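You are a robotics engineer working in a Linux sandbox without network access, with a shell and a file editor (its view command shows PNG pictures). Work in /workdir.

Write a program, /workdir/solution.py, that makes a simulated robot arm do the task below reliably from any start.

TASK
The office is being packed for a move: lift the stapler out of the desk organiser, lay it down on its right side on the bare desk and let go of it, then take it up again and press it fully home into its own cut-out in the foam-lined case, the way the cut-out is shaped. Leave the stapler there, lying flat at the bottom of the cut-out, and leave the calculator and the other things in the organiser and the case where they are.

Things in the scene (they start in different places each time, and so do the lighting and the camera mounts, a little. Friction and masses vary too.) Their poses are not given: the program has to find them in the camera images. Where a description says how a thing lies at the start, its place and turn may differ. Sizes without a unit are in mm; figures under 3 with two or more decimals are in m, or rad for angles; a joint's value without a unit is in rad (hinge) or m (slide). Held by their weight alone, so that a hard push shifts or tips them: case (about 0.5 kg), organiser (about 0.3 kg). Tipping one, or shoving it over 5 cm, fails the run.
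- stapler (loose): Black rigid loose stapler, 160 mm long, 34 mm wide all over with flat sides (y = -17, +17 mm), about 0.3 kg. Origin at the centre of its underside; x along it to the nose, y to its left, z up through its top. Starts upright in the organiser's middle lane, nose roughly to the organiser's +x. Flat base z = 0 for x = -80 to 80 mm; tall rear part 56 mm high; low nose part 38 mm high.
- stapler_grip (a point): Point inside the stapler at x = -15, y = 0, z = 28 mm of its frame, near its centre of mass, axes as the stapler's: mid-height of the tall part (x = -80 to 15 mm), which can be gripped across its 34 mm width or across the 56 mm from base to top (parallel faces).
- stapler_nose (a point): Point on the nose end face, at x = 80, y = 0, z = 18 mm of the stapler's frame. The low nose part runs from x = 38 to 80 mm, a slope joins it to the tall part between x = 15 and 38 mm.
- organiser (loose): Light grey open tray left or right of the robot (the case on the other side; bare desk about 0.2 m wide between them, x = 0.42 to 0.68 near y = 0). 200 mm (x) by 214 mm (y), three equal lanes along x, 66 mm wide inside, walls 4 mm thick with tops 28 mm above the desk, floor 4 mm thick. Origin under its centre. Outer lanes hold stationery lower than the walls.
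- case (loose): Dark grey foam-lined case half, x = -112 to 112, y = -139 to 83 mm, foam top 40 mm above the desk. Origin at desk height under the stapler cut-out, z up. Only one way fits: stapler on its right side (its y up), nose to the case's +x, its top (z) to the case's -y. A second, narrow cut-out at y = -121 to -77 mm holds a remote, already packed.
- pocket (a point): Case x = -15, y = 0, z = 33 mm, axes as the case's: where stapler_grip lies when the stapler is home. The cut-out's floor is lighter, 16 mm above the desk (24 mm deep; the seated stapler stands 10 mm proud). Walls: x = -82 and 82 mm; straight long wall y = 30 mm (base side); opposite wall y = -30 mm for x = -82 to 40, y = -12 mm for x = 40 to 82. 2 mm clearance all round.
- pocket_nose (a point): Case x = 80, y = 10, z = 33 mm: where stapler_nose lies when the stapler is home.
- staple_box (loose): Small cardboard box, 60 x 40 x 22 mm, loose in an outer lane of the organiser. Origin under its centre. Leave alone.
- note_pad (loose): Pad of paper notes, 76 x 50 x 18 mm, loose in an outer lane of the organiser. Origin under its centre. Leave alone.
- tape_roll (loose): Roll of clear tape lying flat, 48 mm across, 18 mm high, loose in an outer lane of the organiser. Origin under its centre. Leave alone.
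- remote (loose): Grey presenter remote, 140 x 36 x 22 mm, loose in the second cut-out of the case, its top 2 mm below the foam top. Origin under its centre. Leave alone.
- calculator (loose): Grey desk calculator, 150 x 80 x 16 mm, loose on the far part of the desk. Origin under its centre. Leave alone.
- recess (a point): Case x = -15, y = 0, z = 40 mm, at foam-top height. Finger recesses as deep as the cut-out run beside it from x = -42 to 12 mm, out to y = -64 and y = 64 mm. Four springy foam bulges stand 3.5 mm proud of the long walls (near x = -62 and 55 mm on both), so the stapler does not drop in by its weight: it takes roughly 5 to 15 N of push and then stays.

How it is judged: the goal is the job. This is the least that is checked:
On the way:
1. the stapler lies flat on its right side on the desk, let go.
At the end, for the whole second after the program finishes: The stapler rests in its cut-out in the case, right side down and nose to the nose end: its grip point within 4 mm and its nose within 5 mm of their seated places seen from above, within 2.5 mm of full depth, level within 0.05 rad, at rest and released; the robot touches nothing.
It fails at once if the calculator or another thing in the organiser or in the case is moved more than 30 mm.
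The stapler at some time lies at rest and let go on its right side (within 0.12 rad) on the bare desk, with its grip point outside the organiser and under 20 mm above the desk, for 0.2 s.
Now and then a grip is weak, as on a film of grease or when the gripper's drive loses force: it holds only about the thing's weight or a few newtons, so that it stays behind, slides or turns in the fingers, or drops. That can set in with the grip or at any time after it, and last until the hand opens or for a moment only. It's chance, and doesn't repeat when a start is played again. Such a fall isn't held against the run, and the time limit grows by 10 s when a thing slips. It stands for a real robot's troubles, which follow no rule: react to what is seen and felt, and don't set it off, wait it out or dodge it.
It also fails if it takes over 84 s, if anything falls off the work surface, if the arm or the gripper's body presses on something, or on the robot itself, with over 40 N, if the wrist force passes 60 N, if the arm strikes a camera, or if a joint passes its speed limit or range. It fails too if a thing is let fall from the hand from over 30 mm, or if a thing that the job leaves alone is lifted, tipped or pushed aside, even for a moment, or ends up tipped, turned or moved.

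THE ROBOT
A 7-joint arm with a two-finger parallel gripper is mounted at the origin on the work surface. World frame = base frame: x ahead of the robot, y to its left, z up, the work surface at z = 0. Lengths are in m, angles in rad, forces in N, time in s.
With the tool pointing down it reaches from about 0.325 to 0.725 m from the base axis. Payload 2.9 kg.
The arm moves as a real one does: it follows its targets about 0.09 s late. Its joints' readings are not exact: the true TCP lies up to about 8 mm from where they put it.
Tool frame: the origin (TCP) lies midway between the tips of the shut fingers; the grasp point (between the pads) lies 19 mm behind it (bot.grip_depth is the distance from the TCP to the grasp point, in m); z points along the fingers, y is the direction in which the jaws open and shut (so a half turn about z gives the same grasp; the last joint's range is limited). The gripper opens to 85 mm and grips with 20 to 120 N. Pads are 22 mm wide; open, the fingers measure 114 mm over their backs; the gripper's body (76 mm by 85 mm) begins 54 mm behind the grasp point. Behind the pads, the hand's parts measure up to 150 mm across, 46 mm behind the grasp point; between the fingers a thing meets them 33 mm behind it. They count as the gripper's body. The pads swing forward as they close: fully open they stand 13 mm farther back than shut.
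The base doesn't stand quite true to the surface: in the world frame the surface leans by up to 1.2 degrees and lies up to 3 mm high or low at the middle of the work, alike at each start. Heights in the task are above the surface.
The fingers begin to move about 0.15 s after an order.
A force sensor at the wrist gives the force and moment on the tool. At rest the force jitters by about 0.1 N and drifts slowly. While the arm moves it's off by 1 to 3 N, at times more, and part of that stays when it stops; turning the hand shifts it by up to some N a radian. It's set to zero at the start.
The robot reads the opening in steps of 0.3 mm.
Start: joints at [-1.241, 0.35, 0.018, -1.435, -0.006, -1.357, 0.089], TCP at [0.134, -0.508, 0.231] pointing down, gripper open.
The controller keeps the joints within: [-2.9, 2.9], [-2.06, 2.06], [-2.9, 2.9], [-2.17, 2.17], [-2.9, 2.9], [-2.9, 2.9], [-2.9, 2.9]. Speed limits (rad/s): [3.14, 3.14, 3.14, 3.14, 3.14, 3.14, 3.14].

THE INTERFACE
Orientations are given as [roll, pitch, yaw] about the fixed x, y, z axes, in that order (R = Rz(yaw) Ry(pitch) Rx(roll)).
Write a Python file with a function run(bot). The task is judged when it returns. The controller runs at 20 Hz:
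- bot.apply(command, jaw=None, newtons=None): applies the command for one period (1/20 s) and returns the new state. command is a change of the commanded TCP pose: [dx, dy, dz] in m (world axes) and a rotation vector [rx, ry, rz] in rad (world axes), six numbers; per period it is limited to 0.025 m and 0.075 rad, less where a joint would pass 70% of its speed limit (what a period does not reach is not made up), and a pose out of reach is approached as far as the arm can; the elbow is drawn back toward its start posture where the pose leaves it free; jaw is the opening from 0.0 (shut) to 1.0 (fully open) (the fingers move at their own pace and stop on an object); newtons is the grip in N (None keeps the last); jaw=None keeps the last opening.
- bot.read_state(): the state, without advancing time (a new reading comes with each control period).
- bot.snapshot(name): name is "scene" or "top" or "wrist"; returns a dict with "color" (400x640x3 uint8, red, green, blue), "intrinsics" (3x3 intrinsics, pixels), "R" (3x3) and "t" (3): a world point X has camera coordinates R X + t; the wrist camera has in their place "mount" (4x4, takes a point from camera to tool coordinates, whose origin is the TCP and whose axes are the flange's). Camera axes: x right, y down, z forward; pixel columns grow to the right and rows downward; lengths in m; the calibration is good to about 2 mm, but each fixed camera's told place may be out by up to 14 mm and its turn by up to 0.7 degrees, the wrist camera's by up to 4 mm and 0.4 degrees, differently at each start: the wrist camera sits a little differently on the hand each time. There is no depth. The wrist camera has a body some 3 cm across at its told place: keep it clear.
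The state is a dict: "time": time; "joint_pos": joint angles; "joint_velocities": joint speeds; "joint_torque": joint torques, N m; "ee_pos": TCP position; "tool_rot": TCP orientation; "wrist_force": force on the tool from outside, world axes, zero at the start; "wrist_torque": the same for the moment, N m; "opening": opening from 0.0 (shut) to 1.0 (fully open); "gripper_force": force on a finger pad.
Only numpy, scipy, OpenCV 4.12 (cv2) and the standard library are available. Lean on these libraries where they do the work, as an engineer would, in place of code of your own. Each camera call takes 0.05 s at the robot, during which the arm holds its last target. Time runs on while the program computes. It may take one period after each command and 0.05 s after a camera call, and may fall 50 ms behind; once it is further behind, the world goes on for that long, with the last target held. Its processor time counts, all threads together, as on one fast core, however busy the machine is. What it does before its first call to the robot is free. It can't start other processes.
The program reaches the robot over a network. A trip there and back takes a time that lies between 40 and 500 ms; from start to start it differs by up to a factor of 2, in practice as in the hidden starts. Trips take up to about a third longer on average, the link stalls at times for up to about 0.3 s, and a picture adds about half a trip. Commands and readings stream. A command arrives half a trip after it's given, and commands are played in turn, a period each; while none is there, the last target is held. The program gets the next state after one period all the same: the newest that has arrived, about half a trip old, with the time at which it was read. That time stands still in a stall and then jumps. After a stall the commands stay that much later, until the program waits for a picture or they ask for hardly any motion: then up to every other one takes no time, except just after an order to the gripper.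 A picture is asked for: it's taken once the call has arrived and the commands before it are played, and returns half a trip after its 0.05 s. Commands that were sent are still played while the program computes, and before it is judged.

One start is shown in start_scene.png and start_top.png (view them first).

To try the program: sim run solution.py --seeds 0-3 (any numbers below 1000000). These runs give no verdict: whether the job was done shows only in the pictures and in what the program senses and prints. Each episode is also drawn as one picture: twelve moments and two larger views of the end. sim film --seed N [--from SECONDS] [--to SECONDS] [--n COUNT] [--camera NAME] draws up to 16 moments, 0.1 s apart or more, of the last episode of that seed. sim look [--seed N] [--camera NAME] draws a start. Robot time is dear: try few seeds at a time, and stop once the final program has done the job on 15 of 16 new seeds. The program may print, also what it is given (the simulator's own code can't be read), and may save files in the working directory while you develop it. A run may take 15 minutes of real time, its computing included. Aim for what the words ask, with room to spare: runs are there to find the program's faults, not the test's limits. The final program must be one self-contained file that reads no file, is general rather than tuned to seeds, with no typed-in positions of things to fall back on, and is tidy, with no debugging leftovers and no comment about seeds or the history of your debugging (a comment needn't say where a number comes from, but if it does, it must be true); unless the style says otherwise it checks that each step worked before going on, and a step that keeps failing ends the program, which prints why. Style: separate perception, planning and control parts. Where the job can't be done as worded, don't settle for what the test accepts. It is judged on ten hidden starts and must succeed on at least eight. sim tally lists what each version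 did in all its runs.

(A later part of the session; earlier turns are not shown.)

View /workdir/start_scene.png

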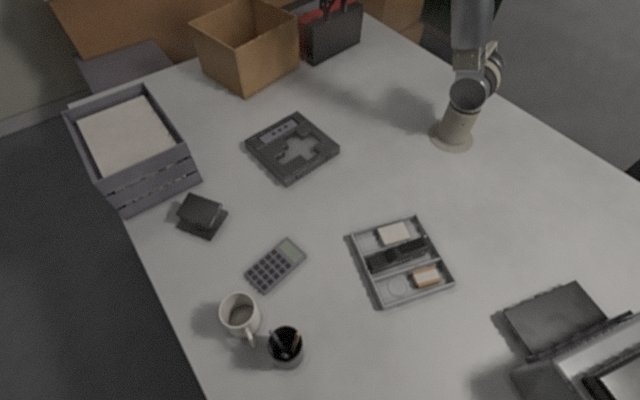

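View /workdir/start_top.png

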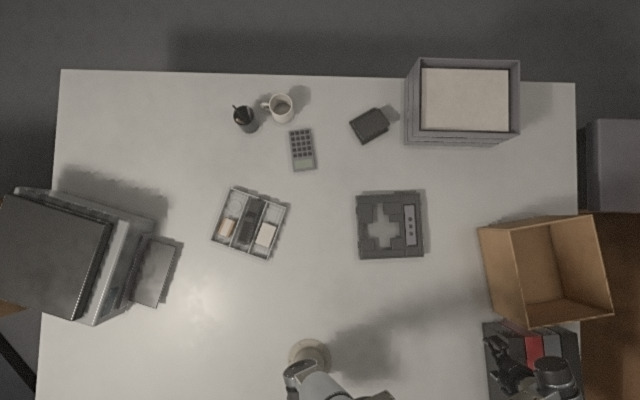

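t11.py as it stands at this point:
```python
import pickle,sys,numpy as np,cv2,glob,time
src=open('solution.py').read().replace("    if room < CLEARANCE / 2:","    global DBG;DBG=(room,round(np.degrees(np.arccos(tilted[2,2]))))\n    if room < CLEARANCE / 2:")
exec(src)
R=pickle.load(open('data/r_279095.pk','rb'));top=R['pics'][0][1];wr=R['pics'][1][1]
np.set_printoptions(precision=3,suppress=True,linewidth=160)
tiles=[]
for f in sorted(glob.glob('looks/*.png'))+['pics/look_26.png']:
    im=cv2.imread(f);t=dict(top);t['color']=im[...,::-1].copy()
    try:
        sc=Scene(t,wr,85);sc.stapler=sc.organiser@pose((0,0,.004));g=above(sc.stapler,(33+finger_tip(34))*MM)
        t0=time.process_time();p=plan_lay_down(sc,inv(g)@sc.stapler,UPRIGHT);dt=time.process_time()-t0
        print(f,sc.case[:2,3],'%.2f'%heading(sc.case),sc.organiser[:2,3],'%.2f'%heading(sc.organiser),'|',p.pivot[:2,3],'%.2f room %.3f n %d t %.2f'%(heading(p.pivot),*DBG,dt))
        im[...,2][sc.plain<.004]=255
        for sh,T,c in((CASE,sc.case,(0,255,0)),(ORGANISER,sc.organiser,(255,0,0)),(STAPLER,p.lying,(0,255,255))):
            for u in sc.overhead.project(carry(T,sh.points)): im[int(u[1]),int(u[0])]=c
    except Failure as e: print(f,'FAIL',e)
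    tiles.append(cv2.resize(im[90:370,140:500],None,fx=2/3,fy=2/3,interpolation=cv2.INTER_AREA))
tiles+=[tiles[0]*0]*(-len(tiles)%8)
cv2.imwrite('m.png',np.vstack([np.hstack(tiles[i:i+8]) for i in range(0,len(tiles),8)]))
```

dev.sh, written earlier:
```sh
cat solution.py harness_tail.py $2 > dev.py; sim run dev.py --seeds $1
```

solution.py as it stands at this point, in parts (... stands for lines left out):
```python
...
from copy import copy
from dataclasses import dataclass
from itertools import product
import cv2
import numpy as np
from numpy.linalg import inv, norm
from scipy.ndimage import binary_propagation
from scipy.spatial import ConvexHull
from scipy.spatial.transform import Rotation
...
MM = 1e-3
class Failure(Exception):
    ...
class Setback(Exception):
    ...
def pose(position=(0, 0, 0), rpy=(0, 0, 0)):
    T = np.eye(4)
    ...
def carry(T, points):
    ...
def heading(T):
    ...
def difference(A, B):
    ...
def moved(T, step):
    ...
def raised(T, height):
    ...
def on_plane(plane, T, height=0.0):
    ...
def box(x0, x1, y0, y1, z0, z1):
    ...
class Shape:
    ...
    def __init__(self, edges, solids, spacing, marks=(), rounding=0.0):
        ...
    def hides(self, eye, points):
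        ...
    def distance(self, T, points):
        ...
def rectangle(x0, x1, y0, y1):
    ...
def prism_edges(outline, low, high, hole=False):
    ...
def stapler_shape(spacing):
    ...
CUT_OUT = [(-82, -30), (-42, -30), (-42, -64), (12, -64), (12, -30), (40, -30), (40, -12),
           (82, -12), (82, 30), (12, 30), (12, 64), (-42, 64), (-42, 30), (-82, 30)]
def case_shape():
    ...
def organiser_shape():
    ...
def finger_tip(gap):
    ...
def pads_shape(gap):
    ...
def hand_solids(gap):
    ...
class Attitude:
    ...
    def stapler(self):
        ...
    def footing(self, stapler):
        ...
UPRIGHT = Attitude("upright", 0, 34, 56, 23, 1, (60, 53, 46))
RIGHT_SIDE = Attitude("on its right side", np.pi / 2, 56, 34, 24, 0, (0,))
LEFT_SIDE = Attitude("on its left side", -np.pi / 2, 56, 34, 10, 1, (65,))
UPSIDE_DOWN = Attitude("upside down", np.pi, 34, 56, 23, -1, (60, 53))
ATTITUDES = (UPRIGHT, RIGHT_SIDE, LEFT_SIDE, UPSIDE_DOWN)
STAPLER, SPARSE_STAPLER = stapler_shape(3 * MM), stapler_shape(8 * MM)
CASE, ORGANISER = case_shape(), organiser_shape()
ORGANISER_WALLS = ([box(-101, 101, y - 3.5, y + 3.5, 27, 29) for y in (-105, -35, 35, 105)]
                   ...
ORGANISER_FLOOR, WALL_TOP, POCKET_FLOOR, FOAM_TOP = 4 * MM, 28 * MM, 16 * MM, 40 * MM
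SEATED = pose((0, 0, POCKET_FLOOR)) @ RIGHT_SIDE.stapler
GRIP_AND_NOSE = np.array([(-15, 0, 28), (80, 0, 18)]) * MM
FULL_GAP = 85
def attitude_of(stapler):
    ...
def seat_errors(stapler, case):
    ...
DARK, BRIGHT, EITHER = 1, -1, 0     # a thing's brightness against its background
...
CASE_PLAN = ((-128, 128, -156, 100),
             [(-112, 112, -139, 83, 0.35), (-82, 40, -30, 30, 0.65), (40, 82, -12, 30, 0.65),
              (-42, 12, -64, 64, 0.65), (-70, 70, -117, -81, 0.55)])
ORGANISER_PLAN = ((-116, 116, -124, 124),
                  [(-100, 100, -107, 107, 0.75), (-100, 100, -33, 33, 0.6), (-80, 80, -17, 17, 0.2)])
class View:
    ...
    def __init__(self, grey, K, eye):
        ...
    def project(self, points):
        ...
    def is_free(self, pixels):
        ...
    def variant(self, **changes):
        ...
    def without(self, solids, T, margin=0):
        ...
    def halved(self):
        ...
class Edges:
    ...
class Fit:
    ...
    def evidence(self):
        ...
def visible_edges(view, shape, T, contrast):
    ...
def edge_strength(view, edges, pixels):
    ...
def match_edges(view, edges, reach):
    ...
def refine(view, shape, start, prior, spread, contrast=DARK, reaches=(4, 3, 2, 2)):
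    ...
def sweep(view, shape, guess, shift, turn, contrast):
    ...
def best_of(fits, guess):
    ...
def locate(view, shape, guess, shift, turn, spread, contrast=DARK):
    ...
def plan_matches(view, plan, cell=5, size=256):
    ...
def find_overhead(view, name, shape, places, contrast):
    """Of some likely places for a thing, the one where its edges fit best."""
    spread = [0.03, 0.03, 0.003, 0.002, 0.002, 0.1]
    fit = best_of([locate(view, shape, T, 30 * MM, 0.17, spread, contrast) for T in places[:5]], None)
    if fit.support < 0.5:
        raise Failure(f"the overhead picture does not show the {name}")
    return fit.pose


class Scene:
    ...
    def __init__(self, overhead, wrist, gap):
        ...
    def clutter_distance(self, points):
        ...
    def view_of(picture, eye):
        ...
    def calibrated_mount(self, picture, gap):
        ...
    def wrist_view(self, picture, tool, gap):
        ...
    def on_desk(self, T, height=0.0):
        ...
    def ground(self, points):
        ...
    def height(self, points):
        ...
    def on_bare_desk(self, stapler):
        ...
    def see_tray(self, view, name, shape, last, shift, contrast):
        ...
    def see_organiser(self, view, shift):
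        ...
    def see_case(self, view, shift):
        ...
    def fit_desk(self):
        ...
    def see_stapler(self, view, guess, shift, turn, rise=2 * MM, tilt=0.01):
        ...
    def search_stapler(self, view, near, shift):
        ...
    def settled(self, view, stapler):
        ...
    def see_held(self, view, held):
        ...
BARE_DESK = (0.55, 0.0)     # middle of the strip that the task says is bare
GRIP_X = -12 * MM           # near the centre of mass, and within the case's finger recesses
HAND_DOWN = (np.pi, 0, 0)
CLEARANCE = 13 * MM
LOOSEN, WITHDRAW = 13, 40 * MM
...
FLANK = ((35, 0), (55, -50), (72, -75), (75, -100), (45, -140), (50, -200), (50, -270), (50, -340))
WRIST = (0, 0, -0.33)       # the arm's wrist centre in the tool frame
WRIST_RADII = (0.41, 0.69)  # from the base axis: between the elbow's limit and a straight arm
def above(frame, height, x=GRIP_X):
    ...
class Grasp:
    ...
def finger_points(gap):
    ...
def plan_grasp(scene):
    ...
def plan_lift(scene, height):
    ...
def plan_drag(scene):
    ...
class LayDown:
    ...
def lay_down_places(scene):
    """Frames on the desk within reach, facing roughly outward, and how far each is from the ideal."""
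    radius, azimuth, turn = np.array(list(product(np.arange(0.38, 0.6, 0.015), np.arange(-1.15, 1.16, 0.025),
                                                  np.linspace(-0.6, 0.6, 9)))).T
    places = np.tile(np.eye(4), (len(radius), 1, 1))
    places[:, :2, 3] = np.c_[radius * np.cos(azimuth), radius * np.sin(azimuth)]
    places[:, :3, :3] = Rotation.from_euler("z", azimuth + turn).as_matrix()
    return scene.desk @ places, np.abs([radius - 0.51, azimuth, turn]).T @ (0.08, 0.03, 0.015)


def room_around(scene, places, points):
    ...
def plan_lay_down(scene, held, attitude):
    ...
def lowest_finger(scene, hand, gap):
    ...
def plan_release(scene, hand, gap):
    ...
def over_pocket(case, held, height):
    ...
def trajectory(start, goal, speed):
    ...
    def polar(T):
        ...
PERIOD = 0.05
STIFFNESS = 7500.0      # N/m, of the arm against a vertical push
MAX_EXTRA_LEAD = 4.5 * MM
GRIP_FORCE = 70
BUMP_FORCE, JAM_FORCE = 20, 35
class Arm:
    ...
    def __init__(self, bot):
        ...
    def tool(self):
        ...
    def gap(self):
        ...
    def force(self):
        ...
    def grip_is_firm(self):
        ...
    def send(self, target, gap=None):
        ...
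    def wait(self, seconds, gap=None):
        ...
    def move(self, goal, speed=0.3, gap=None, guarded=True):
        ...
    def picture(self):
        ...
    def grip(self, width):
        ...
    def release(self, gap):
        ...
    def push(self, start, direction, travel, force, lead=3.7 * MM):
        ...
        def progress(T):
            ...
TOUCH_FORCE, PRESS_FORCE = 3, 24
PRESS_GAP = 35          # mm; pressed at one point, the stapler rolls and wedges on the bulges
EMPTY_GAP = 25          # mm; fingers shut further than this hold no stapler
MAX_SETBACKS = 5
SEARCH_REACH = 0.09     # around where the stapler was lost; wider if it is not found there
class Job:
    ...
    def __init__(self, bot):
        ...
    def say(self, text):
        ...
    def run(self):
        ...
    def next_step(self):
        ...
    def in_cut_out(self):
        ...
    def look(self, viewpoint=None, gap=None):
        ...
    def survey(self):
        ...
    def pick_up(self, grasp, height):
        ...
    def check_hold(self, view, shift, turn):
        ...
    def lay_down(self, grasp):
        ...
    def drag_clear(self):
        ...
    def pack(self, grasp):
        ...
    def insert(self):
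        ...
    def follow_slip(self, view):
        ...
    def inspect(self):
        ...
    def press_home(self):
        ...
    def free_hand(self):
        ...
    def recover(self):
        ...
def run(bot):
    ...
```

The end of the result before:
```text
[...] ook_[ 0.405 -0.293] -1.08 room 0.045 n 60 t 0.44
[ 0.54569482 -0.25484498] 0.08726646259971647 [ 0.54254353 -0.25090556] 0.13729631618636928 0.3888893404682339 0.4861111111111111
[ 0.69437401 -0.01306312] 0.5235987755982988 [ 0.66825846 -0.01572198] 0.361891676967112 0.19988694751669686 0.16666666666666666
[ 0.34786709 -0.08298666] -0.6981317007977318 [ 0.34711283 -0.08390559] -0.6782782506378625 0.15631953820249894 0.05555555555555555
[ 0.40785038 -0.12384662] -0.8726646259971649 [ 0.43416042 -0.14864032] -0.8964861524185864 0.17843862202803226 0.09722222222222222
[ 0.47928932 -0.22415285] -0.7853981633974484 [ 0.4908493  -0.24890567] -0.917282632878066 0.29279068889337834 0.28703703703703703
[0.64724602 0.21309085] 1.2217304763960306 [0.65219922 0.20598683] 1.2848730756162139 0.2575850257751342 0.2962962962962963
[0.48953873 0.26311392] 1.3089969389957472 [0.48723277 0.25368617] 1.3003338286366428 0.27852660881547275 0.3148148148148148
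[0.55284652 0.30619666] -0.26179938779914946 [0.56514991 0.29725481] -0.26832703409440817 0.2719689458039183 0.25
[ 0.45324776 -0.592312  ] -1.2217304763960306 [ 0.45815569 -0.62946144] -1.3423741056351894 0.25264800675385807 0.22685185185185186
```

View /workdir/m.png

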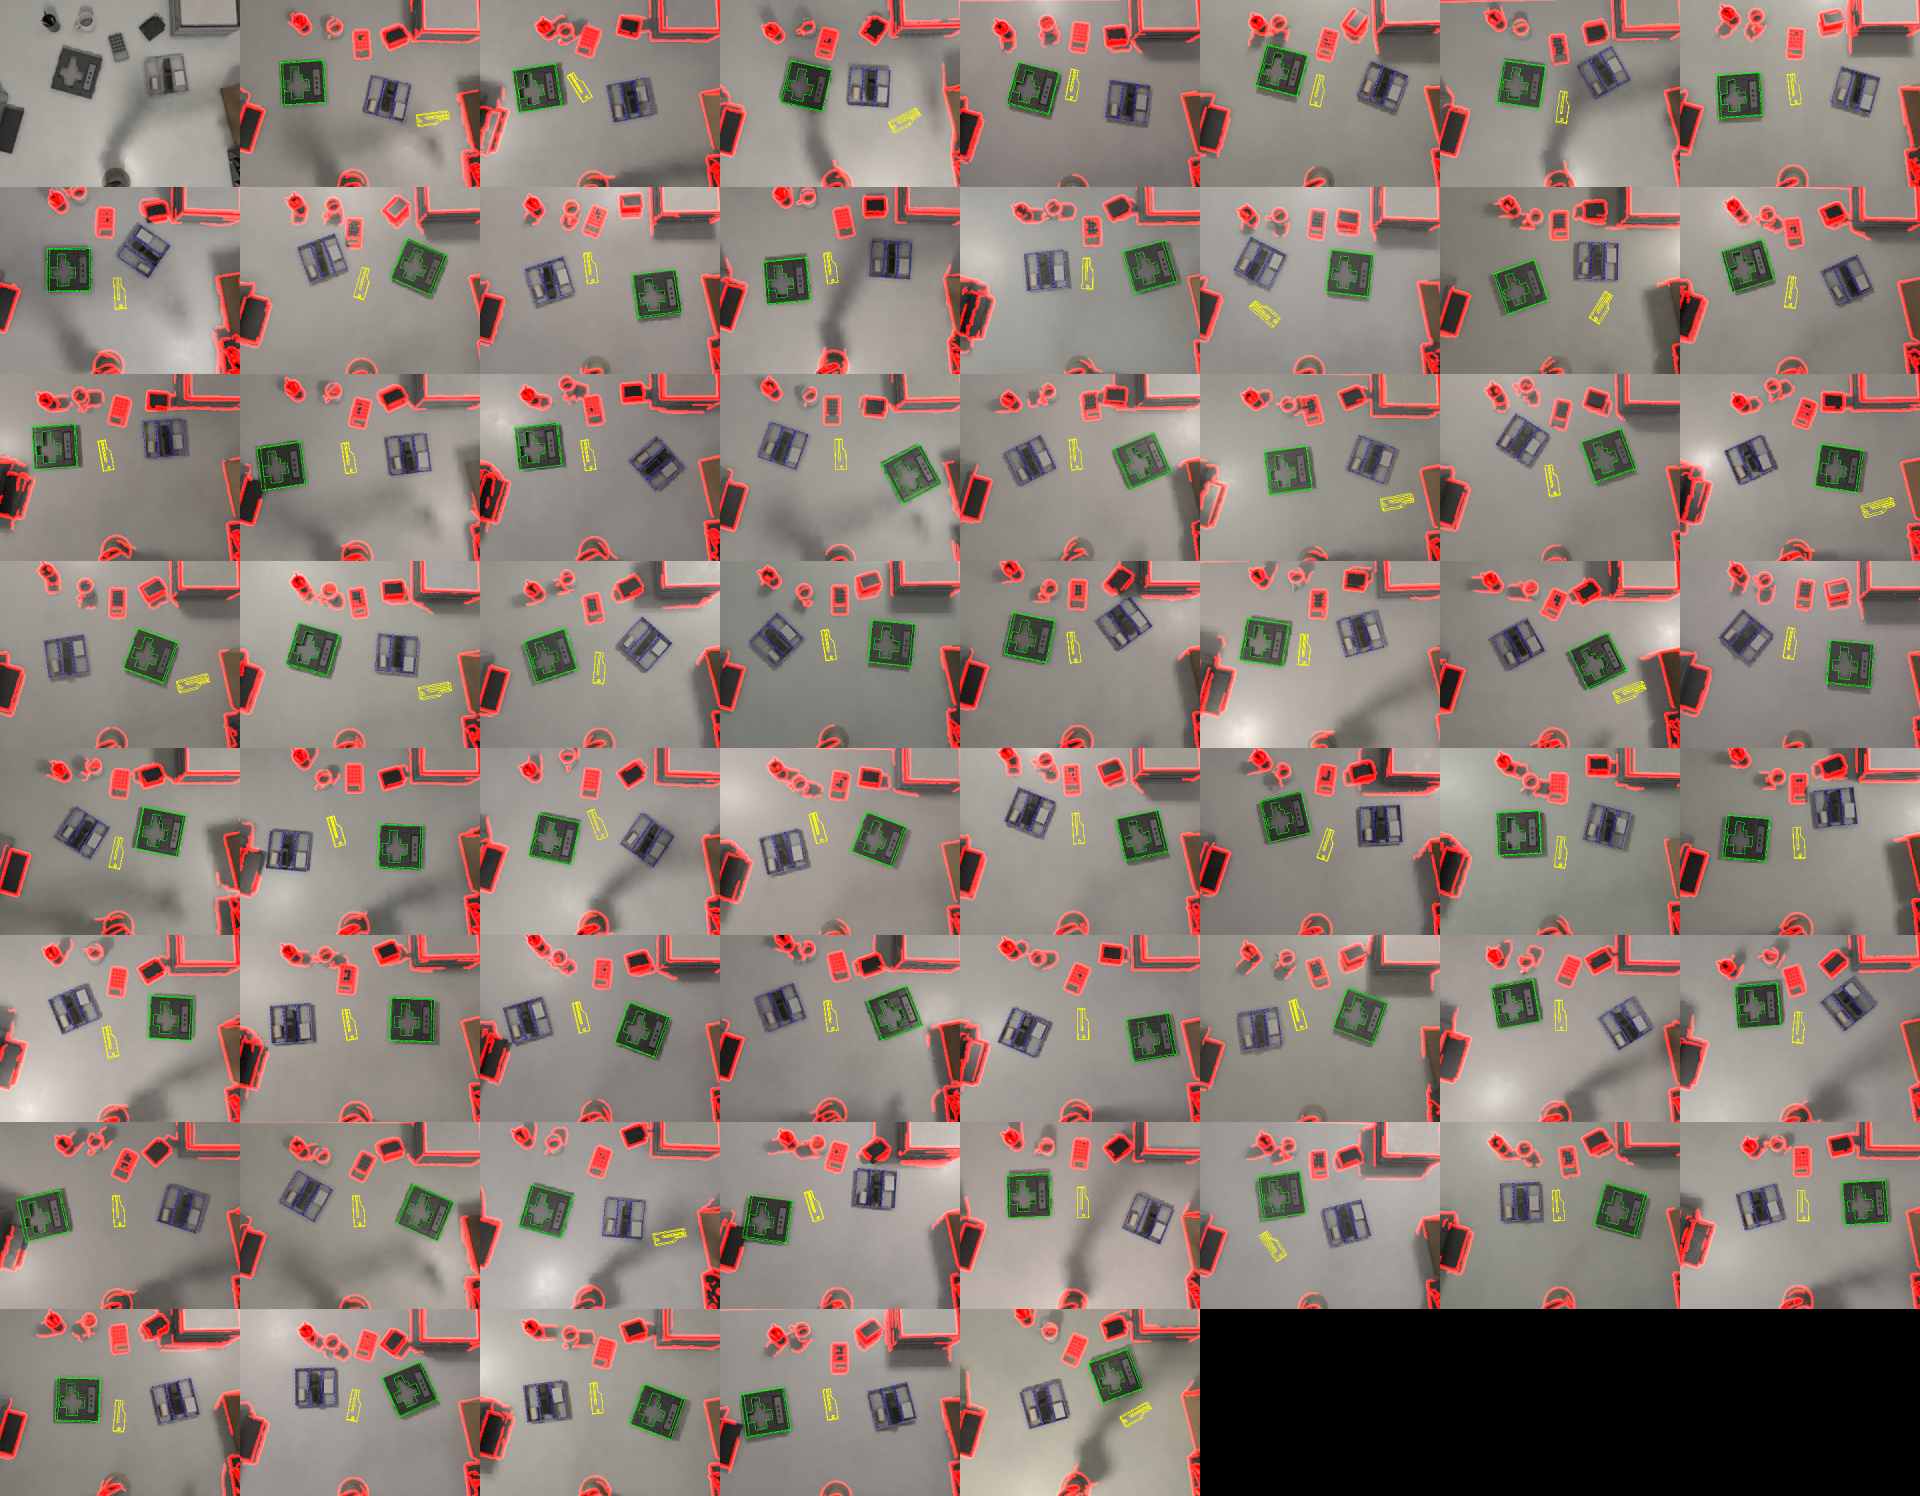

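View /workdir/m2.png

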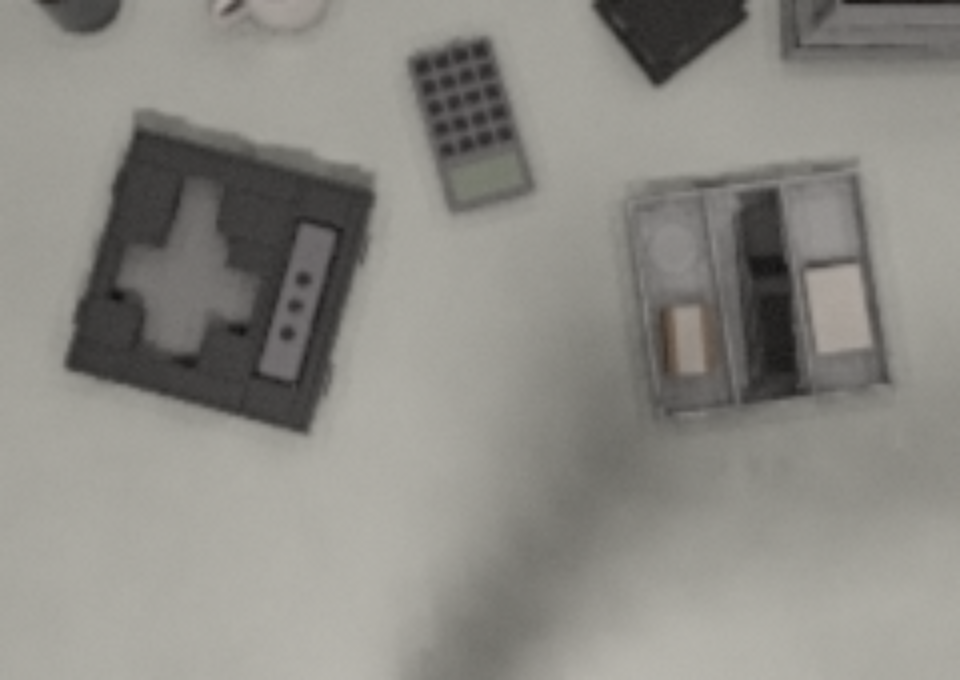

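```bash
cd /workdir && python3 - <<'E'
exec(open('ed.py').read())
rep("    if fit.support < 0.5:\n","    if fit.support < 0.35:\n")
rep("(0.08, 0.03, 0.015)","(0.08, 0.045, 0.015)")
save()
E
python3 t11.py | awk '{print}' | grep -E "FAIL|room 0.0[01]|n [45]| -?(1\.|0\.[6-9])[0-9]* room"; sh dev.sh 200,203,224,253 2>&1 || true
```

```text
looks/201.png [0.507 0.316] 0.05 [ 0.419 -0.155] -0.24 | [ 0.34  -0.387] -1.45 room 0.041 n 60 t 0.31
looks/202.png [0.476 0.347] 0.16 [ 0.412 -0.164] 0.18 | [0.47 0.12] 0.55 room 0.019 n 60 t 0.31
looks/203.png [0.495 0.193] -0.23 [ 0.478 -0.165] -0.08 | [ 0.327 -0.337] -1.10 room 0.042 n 60 t 0.36
looks/214.png [0.407 0.22 ] 0.33 [ 0.548 -0.212] -0.04 | [ 0.38 -0.  ] 0.15 room 0.019 n 60 t 0.36
looks/221.png [0.431 0.184] 0.13 [ 0.487 -0.28 ] -0.37 | [ 0.291 -0.407] -1.40 room 0.044 n 60 t 0.31
looks/223.png [ 0.447 -0.186] -0.16 [0.488 0.252] 0.41 | [0.522 0.092] 0.32 room 0.018 n 60 t 0.31
looks/224.png [ 0.451 -0.143] -0.36 [0.443 0.271] 0.14 | [ 0.32  -0.384] -1.33 room 0.045 n 60 t 0.28
looks/225.png [0.486 0.264] -0.29 [ 0.45  -0.202] -0.10 | [ 0.282 -0.395] -1.40 room 0.043 n 60 t 0.30
looks/230.png [ 0.402 -0.182] 0.43 [0.505 0.207] 0.50 | [ 0.274 -0.363] -1.23 room 0.042 n 60 t 0.29
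looks/232.png [ 0.502 -0.197] -0.21 [0.495 0.182] -0.57 | [0.394 0.03 ] -0.23 room 0.019 n 60 t 0.28
looks/250.png [0.481 0.299] -0.28 [ 0.429 -0.134] -0.10 | [ 0.359 -0.369] -1.40 room 0.045 n 60 t 0.33
looks/253.png [0.552 0.215] 0.13 [ 0.41 -0.15] 0.24 | [0.278 0.259] 0.60 room 0.039 n 60 t 0.39
seed 200: ran (51.83 s, 0.84 s of it while the program computed)
  peaks (forces smoothed over 0.04 s; joint_speed as a share of its limit): {'wrist_N': 27.36, 'joint_speed': 0.48}
  printed:
          [4 t=5.2] locate CASE [586.5 230.4  -6.6  -0.3   0.8 -15.9] 0.76 0.81
          [5 t=7.9] locate ORGANISER [ 562.2 -277.7   -1.     0.3    0.6    7.1] 0.81 0.97
          [6 t=9.6] locate ORGANISER [ 562.5 -278.3   -1.7    0.3    0.6    7.1] 0.76 0.95
          [6 t=9.6] locate STAPLER [ 558.9 -281.1    1.6    0.3    0.6    3.3] 0.85 1.00
          [7 t=14.5] held [-0.6 -0.2 -0.5 -0.7 -0.3 -0.2] 0.83 0.96
          [9 t=26.3] locate STAPLER [469.6  -0.   15.4  89.3   0.7 -25.2] 0.87 0.97
     26.4 s  the stapler lies on its right side on the bare desk, let go
          [10 t=30.8] held [ 1.1 -0.1  4.9  0.5 -9.2 -3.2] 0.82 0.86
          [11 t=33.3] held [ 1.   0.1 -1.7 -0.   5.4  0.5] 0.82 0.86
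          [11 t=33.3] locate CASE [587.4 228.4  -7.1  -0.2   0.9 -16.1] 0.76 0.90
          [12 t=35.0] held [-0.3  0.1 -1.4  0.2  5.9  0.2] 0.80 0.89
          [13 t=44.0] locate CASE [587.3 228.6  -7.2  -0.2   0.9 -16.1] 0.73 0.82
          [13 t=44.0] locate STAPLER [597.2 255.5  30.6  90.1  -0.3 -16. ] 0.80 0.98
          [15 t=50.4] locate CASE [587.3 228.5  -7.2  -0.2   0.9 -16.1] 0.74 0.83
          [15 t=50.4] locate STAPLER [597.7 255.2  29.8  90.    0.4 -16. ] 0.78 0.97
     50.4 s  the stapler is home: +1.9 mm from full depth by touch, 2.1 mm aside, 0.010 rad of tilt
    data/r_282768.pk
seed 203: ran (49.14 s, 0.72 s of it while the program computed)
  peaks (forces smoothed over 0.04 s; joint_speed as a share of its limit): {'wrist_N': 28.2, 'joint_speed': 0.41}
  printed:
          [3 t=4.5] locate CASE [522.7 181.2  -4.4   0.2   0.5 -13.5] 0.76 0.85
          [4 t=6.9] locate ORGANISER [ 505.2 -174.     0.6   -0.2    0.7   -5. ] 0.82 0.99
          [5 t=8.5] locate ORGANISER [ 501.6 -174.4   -0.1   -0.2    0.7   -5. ] 0.79 0.96
          [5 t=8.5] locate STAPLER [ 513.5 -181.     3.7   -0.2    0.7   -2.6] 0.73 0.88
          [6 t=13.5] held [-0.6 -0.   0.4  0.2 -4.2 -2.7] 0.73 0.77
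          [9 t=25.4] locate STAPLER [ 337.1 -325.7   19.5   89.3   -0.   -61.5] 0.86 0.96
     25.4 s  the stapler lies on its right side on the bare desk, let go
          [10 t=29.8] held [ 1.5  0.   0.7  0.2 -3.9  4.8] 0.87 0.97
          [11 t=33.0] held [-0.2  0.  -0.7  0.8  1.5 -0.6] 0.78 0.96
          [11 t=33.0] locate CASE [522.  181.5  -4.7   0.2   0.7 -13.4] 0.76 0.88
          [12 t=34.7] held [-0.2  0.  -0.2  0.6  1.5 -0.7] 0.78 0.97
          [13 t=41.7] locate CASE [522.2 181.4  -4.6   0.3   0.7 -13.4] 0.75 0.86
          [13 t=41.7] locate STAPLER [530.5 208.7  32.1  90.7   0.  -13.4] 0.78 0.85
          [15 t=47.7] locate CASE [522.2 181.4  -4.7   0.3   0.6 -13.3] 0.75 0.84
          [15 t=47.7] locate STAPLER [530.7 208.8  31.8  90.3   0.2 -13.5] 0.78 0.87
     47.8 s  the stapler is home: +0.8 mm from full depth by touch, 1.7 mm aside, 0.008 rad of tilt
    data/r_282750.pk
seed 224: stopped at 84.00 s: out of time (84.0 s, 9.11 s of it while the program computed)
  peaks (forces smoothed over 0.04 s; joint_speed as a share of its limit): {'wrist_N': 27.84, 'joint_speed': 0.43}
  printed:
          [3 t=3.5] locate CASE [ 472.4 -172.    -3.4   -0.2    0.5  -19.4] 0.74 0.80
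          [4 t=6.0] locate ORGANISER [454.5 246.4  -0.8   0.    0.7   9.8] 0.78 0.99
          [5 t=7.6] locate ORGANISER [454.1 248.1  -1.4   0.    0.8   9.9] 0.75 0.93
          [5 t=7.6] locate STAPLER [445.8 242.4   1.8   0.    0.8   8.2] 0.83 0.94
          [6 t=12.6] held [ 1.   0.  -1.2 -0.5  3.4  3.8] 0.77 0.77
          [9 t=25.0] locate STAPLER [ 321.7 -402.5   17.9   89.3    0.5  -77. ] 0.86 0.94
     25.1 s  the stapler lies on its right side on the bare desk, let go
          [10 t=29.4] held [ 1.4 -0.2 -0.4 -0.5  2.2  9.5] 0.82 0.93
          [11 t=31.9] held [-0.2  0.2  0.8  0.1 -0.7 -1.7] 0.76 0.85
          [11 t=31.9] locate CASE [ 471.9 -174.2   -3.2   -0.2    0.6  -19.8] 0.80 0.87
          [12 t=33.5] held [-0.2  0.1  0.8 -0.1 -1.2 -1.1] 0.76 0.85
          [13 t=39.8] locate CASE [ 471.6 -173.5   -3.2   -0.1    0.6  -19.6] 0.74 0.78
          [13 t=39.8] locate STAPLER [ 482.8 -146.8   38.1   91.    -2.1  -19.3] 0.72 0.85
          [15 t=44.5] locate CASE [ 471.7 -173.4   -3.2   -0.1    0.6  -19.6] 0.74 0.75
          [15 t=44.5] locate STAPLER [ 484.3 -148.    41.8   89.5   -4.3  -19.7] 0.71 0.89
     44.5 s  setback: the stapler is stuck short of home: +13.2 mm from full depth by touch, 3.0 mm aside, 0.085 rad of tilt
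          [17 t=46.8] locate CASE [ 472.  -173.2   -3.4   -0.2    0.5  -19.5] 0.72 0.82
          search [ 471.9 -174.2   -3.2   -0.2    0.6  -19.8] [ 482.9 -144.9   39.8   96.9   -2.9  -19.3]
          [18 t=50.5] locate STAPLER [ 483.2 -147.4   43.5   90.1   -7.2  -19.6] 0.76 0.95
     50.5 s  found the stapler again, on its right side
          [20 t=55.6] locate CASE [ 471.6 -173.4   -3.3   -0.1    0.6  -19.6] 0.74 0.76
          [20 t=55.6] locate STAPLER [ 484.3 -148.2   41.7   89.4   -4.3  -19.7] 0.73 0.92
     55.6 s  setback: the stapler is stuck short of home: +13.5 mm from full depth by touch, 3.1 mm aside, 0.085 rad of tilt
          [22 t=58.4] locate CASE [ 471.9 -173.2   -3.5   -0.2    0.5  -19.5] 0.73 0.80
          search [ 475.9 -174.5   26.6    0.1   -7.2  -19.6] [ 482.7 -144.9   40.5   97.3   -3.9  -19.3]
          [23 t=62.2] locate STAPLER [ 485.3 -147.7   45.4   92.    -6.5  -19.6] 0.75 0.94
     62.2 s  found the stapler again, on its right side
          [25 t=67.5] locate CASE [ 471.7 -173.4   -3.3   -0.1    0.6  -19.6] 0.73 0.75
          [25 t=67.5] locate STAPLER [ 484.3 -148.1   41.6   89.5   -4.2  -19.7] 0.73 0.91
     67.6 s  setback: the stapler is stuck short of home: +13.5 mm from full depth by touch, 2.9 mm aside, 0.084 rad of tilt
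          [27 t=70.3] locate CASE [ 472.  -173.2   -3.6   -0.2    0.5  -19.6] 0.73 0.79
          search [ 478.  -174.1   27.5    2.    -6.5  -19.6] [ 484.2 -147.4   45.    90.9   -8.8  -19.6]
          [28 t=73.5] locate STAPLER [ 483.3 -148.    44.5   89.8   -8.1  -19.7] 0.74 0.95
     73.6 s  found the stapler again, on its right side
          [30 t=78.3] locate CASE [ 471.7 -173.4   -3.2   -0.1    0.6  -19.6] 0.74 0.75
          [30 t=78.3] locate STAPLER [ 484.3 -148.1   41.7   89.5   -4.4  -19.7] 0.73 0.91
     78.4 s  setback: the stapler is stuck short of home: +13.7 mm from full depth by touch, 3.0 mm aside, 0.088 rad of tilt
          [32 t=81.1] locate CASE [ 471.9 -173.2   -3.6   -0.2    0.5  -19.6] 0.73 0.81
          search [ 476.1 -175.2   27.8   -0.2   -8.1  -19.7] [ 482.7 -144.5   42.1   98.8   -3.8  -19.3]
    data/r_283245.pk
seed 253: ran (49.29 s, 0.77 s of it while the program computed)
  peaks (forces smoothed over 0.04 s; joint_speed as a share of its limit): {'wrist_N': 27.7, 'joint_speed': 0.41}
  printed:
          [3 t=4.5] locate CASE [583.3 221.   -5.7   0.8   0.6  10.8] 0.73 0.77
          [4 t=7.1] locate ORGANISER [ 453.  -160.7    1.2    0.1    0.5   16. ] 0.79 0.89
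          [5 t=8.8] locate ORGANISER [ 453.6 -160.3    0.8    0.1    0.5   16. ] 0.79 0.99
          [5 t=8.8] locate STAPLER [ 456.9 -153.5    4.7    0.1    0.5   17.7] 0.80 0.93
          [6 t=13.8] held [-1.2  0.2  0.   0.2 -1.2  0.7] 0.61 0.75
          [8 t=25.2] locate STAPLER [342.6 156.1  16.9  89.9   1.   16.2] 0.86 0.97
     25.3 s  the stapler lies on its right side on the bare desk, let go
          [9 t=29.7] held [-0.7  0.   0.5  0.2 -3.   1.6] 0.86 0.98
          [10 t=32.0] held [ 0.6  0.2  1.9 -0.  -4.   1.8] 0.71 0.94
          [10 t=32.0] locate CASE [583.6 220.9  -6.3   0.8   0.7  10.8] 0.77 0.88
          [11 t=33.6] held [  0.3   0.1   2.6   0.1 -10.7   2.8] 0.76 0.94
          [12 t=41.7] locate CASE [583.2 221.1  -6.    0.9   0.7  10.9] 0.75 0.79
          [12 t=41.7] locate STAPLER [580.3 248.6  29.6  90.1   2.2  10.6] 0.81 0.91
          [14 t=47.8] locate CASE [583.4 221.2  -6.    0.8   0.7  10.9] 0.76 0.77
          [14 t=47.8] locate STAPLER [580.1 248.7  29.   90.1   2.3  10.6] 0.82 0.92
     47.9 s  the stapler is home: +0.9 mm from full depth by touch, 1.4 mm aside, 0.031 rad of tilt
    data/r_282725.pk
seed 200 drawn, picture: /workdir/pics/film_44_200.png
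seed 203 drawn, picture: /workdir/pics/film_44_203.png
seed 224 drawn, picture: /workdir/pics/film_44_224.png
seed 253 drawn, picture: /workdir/pics/film_44_253.png
4 run
```

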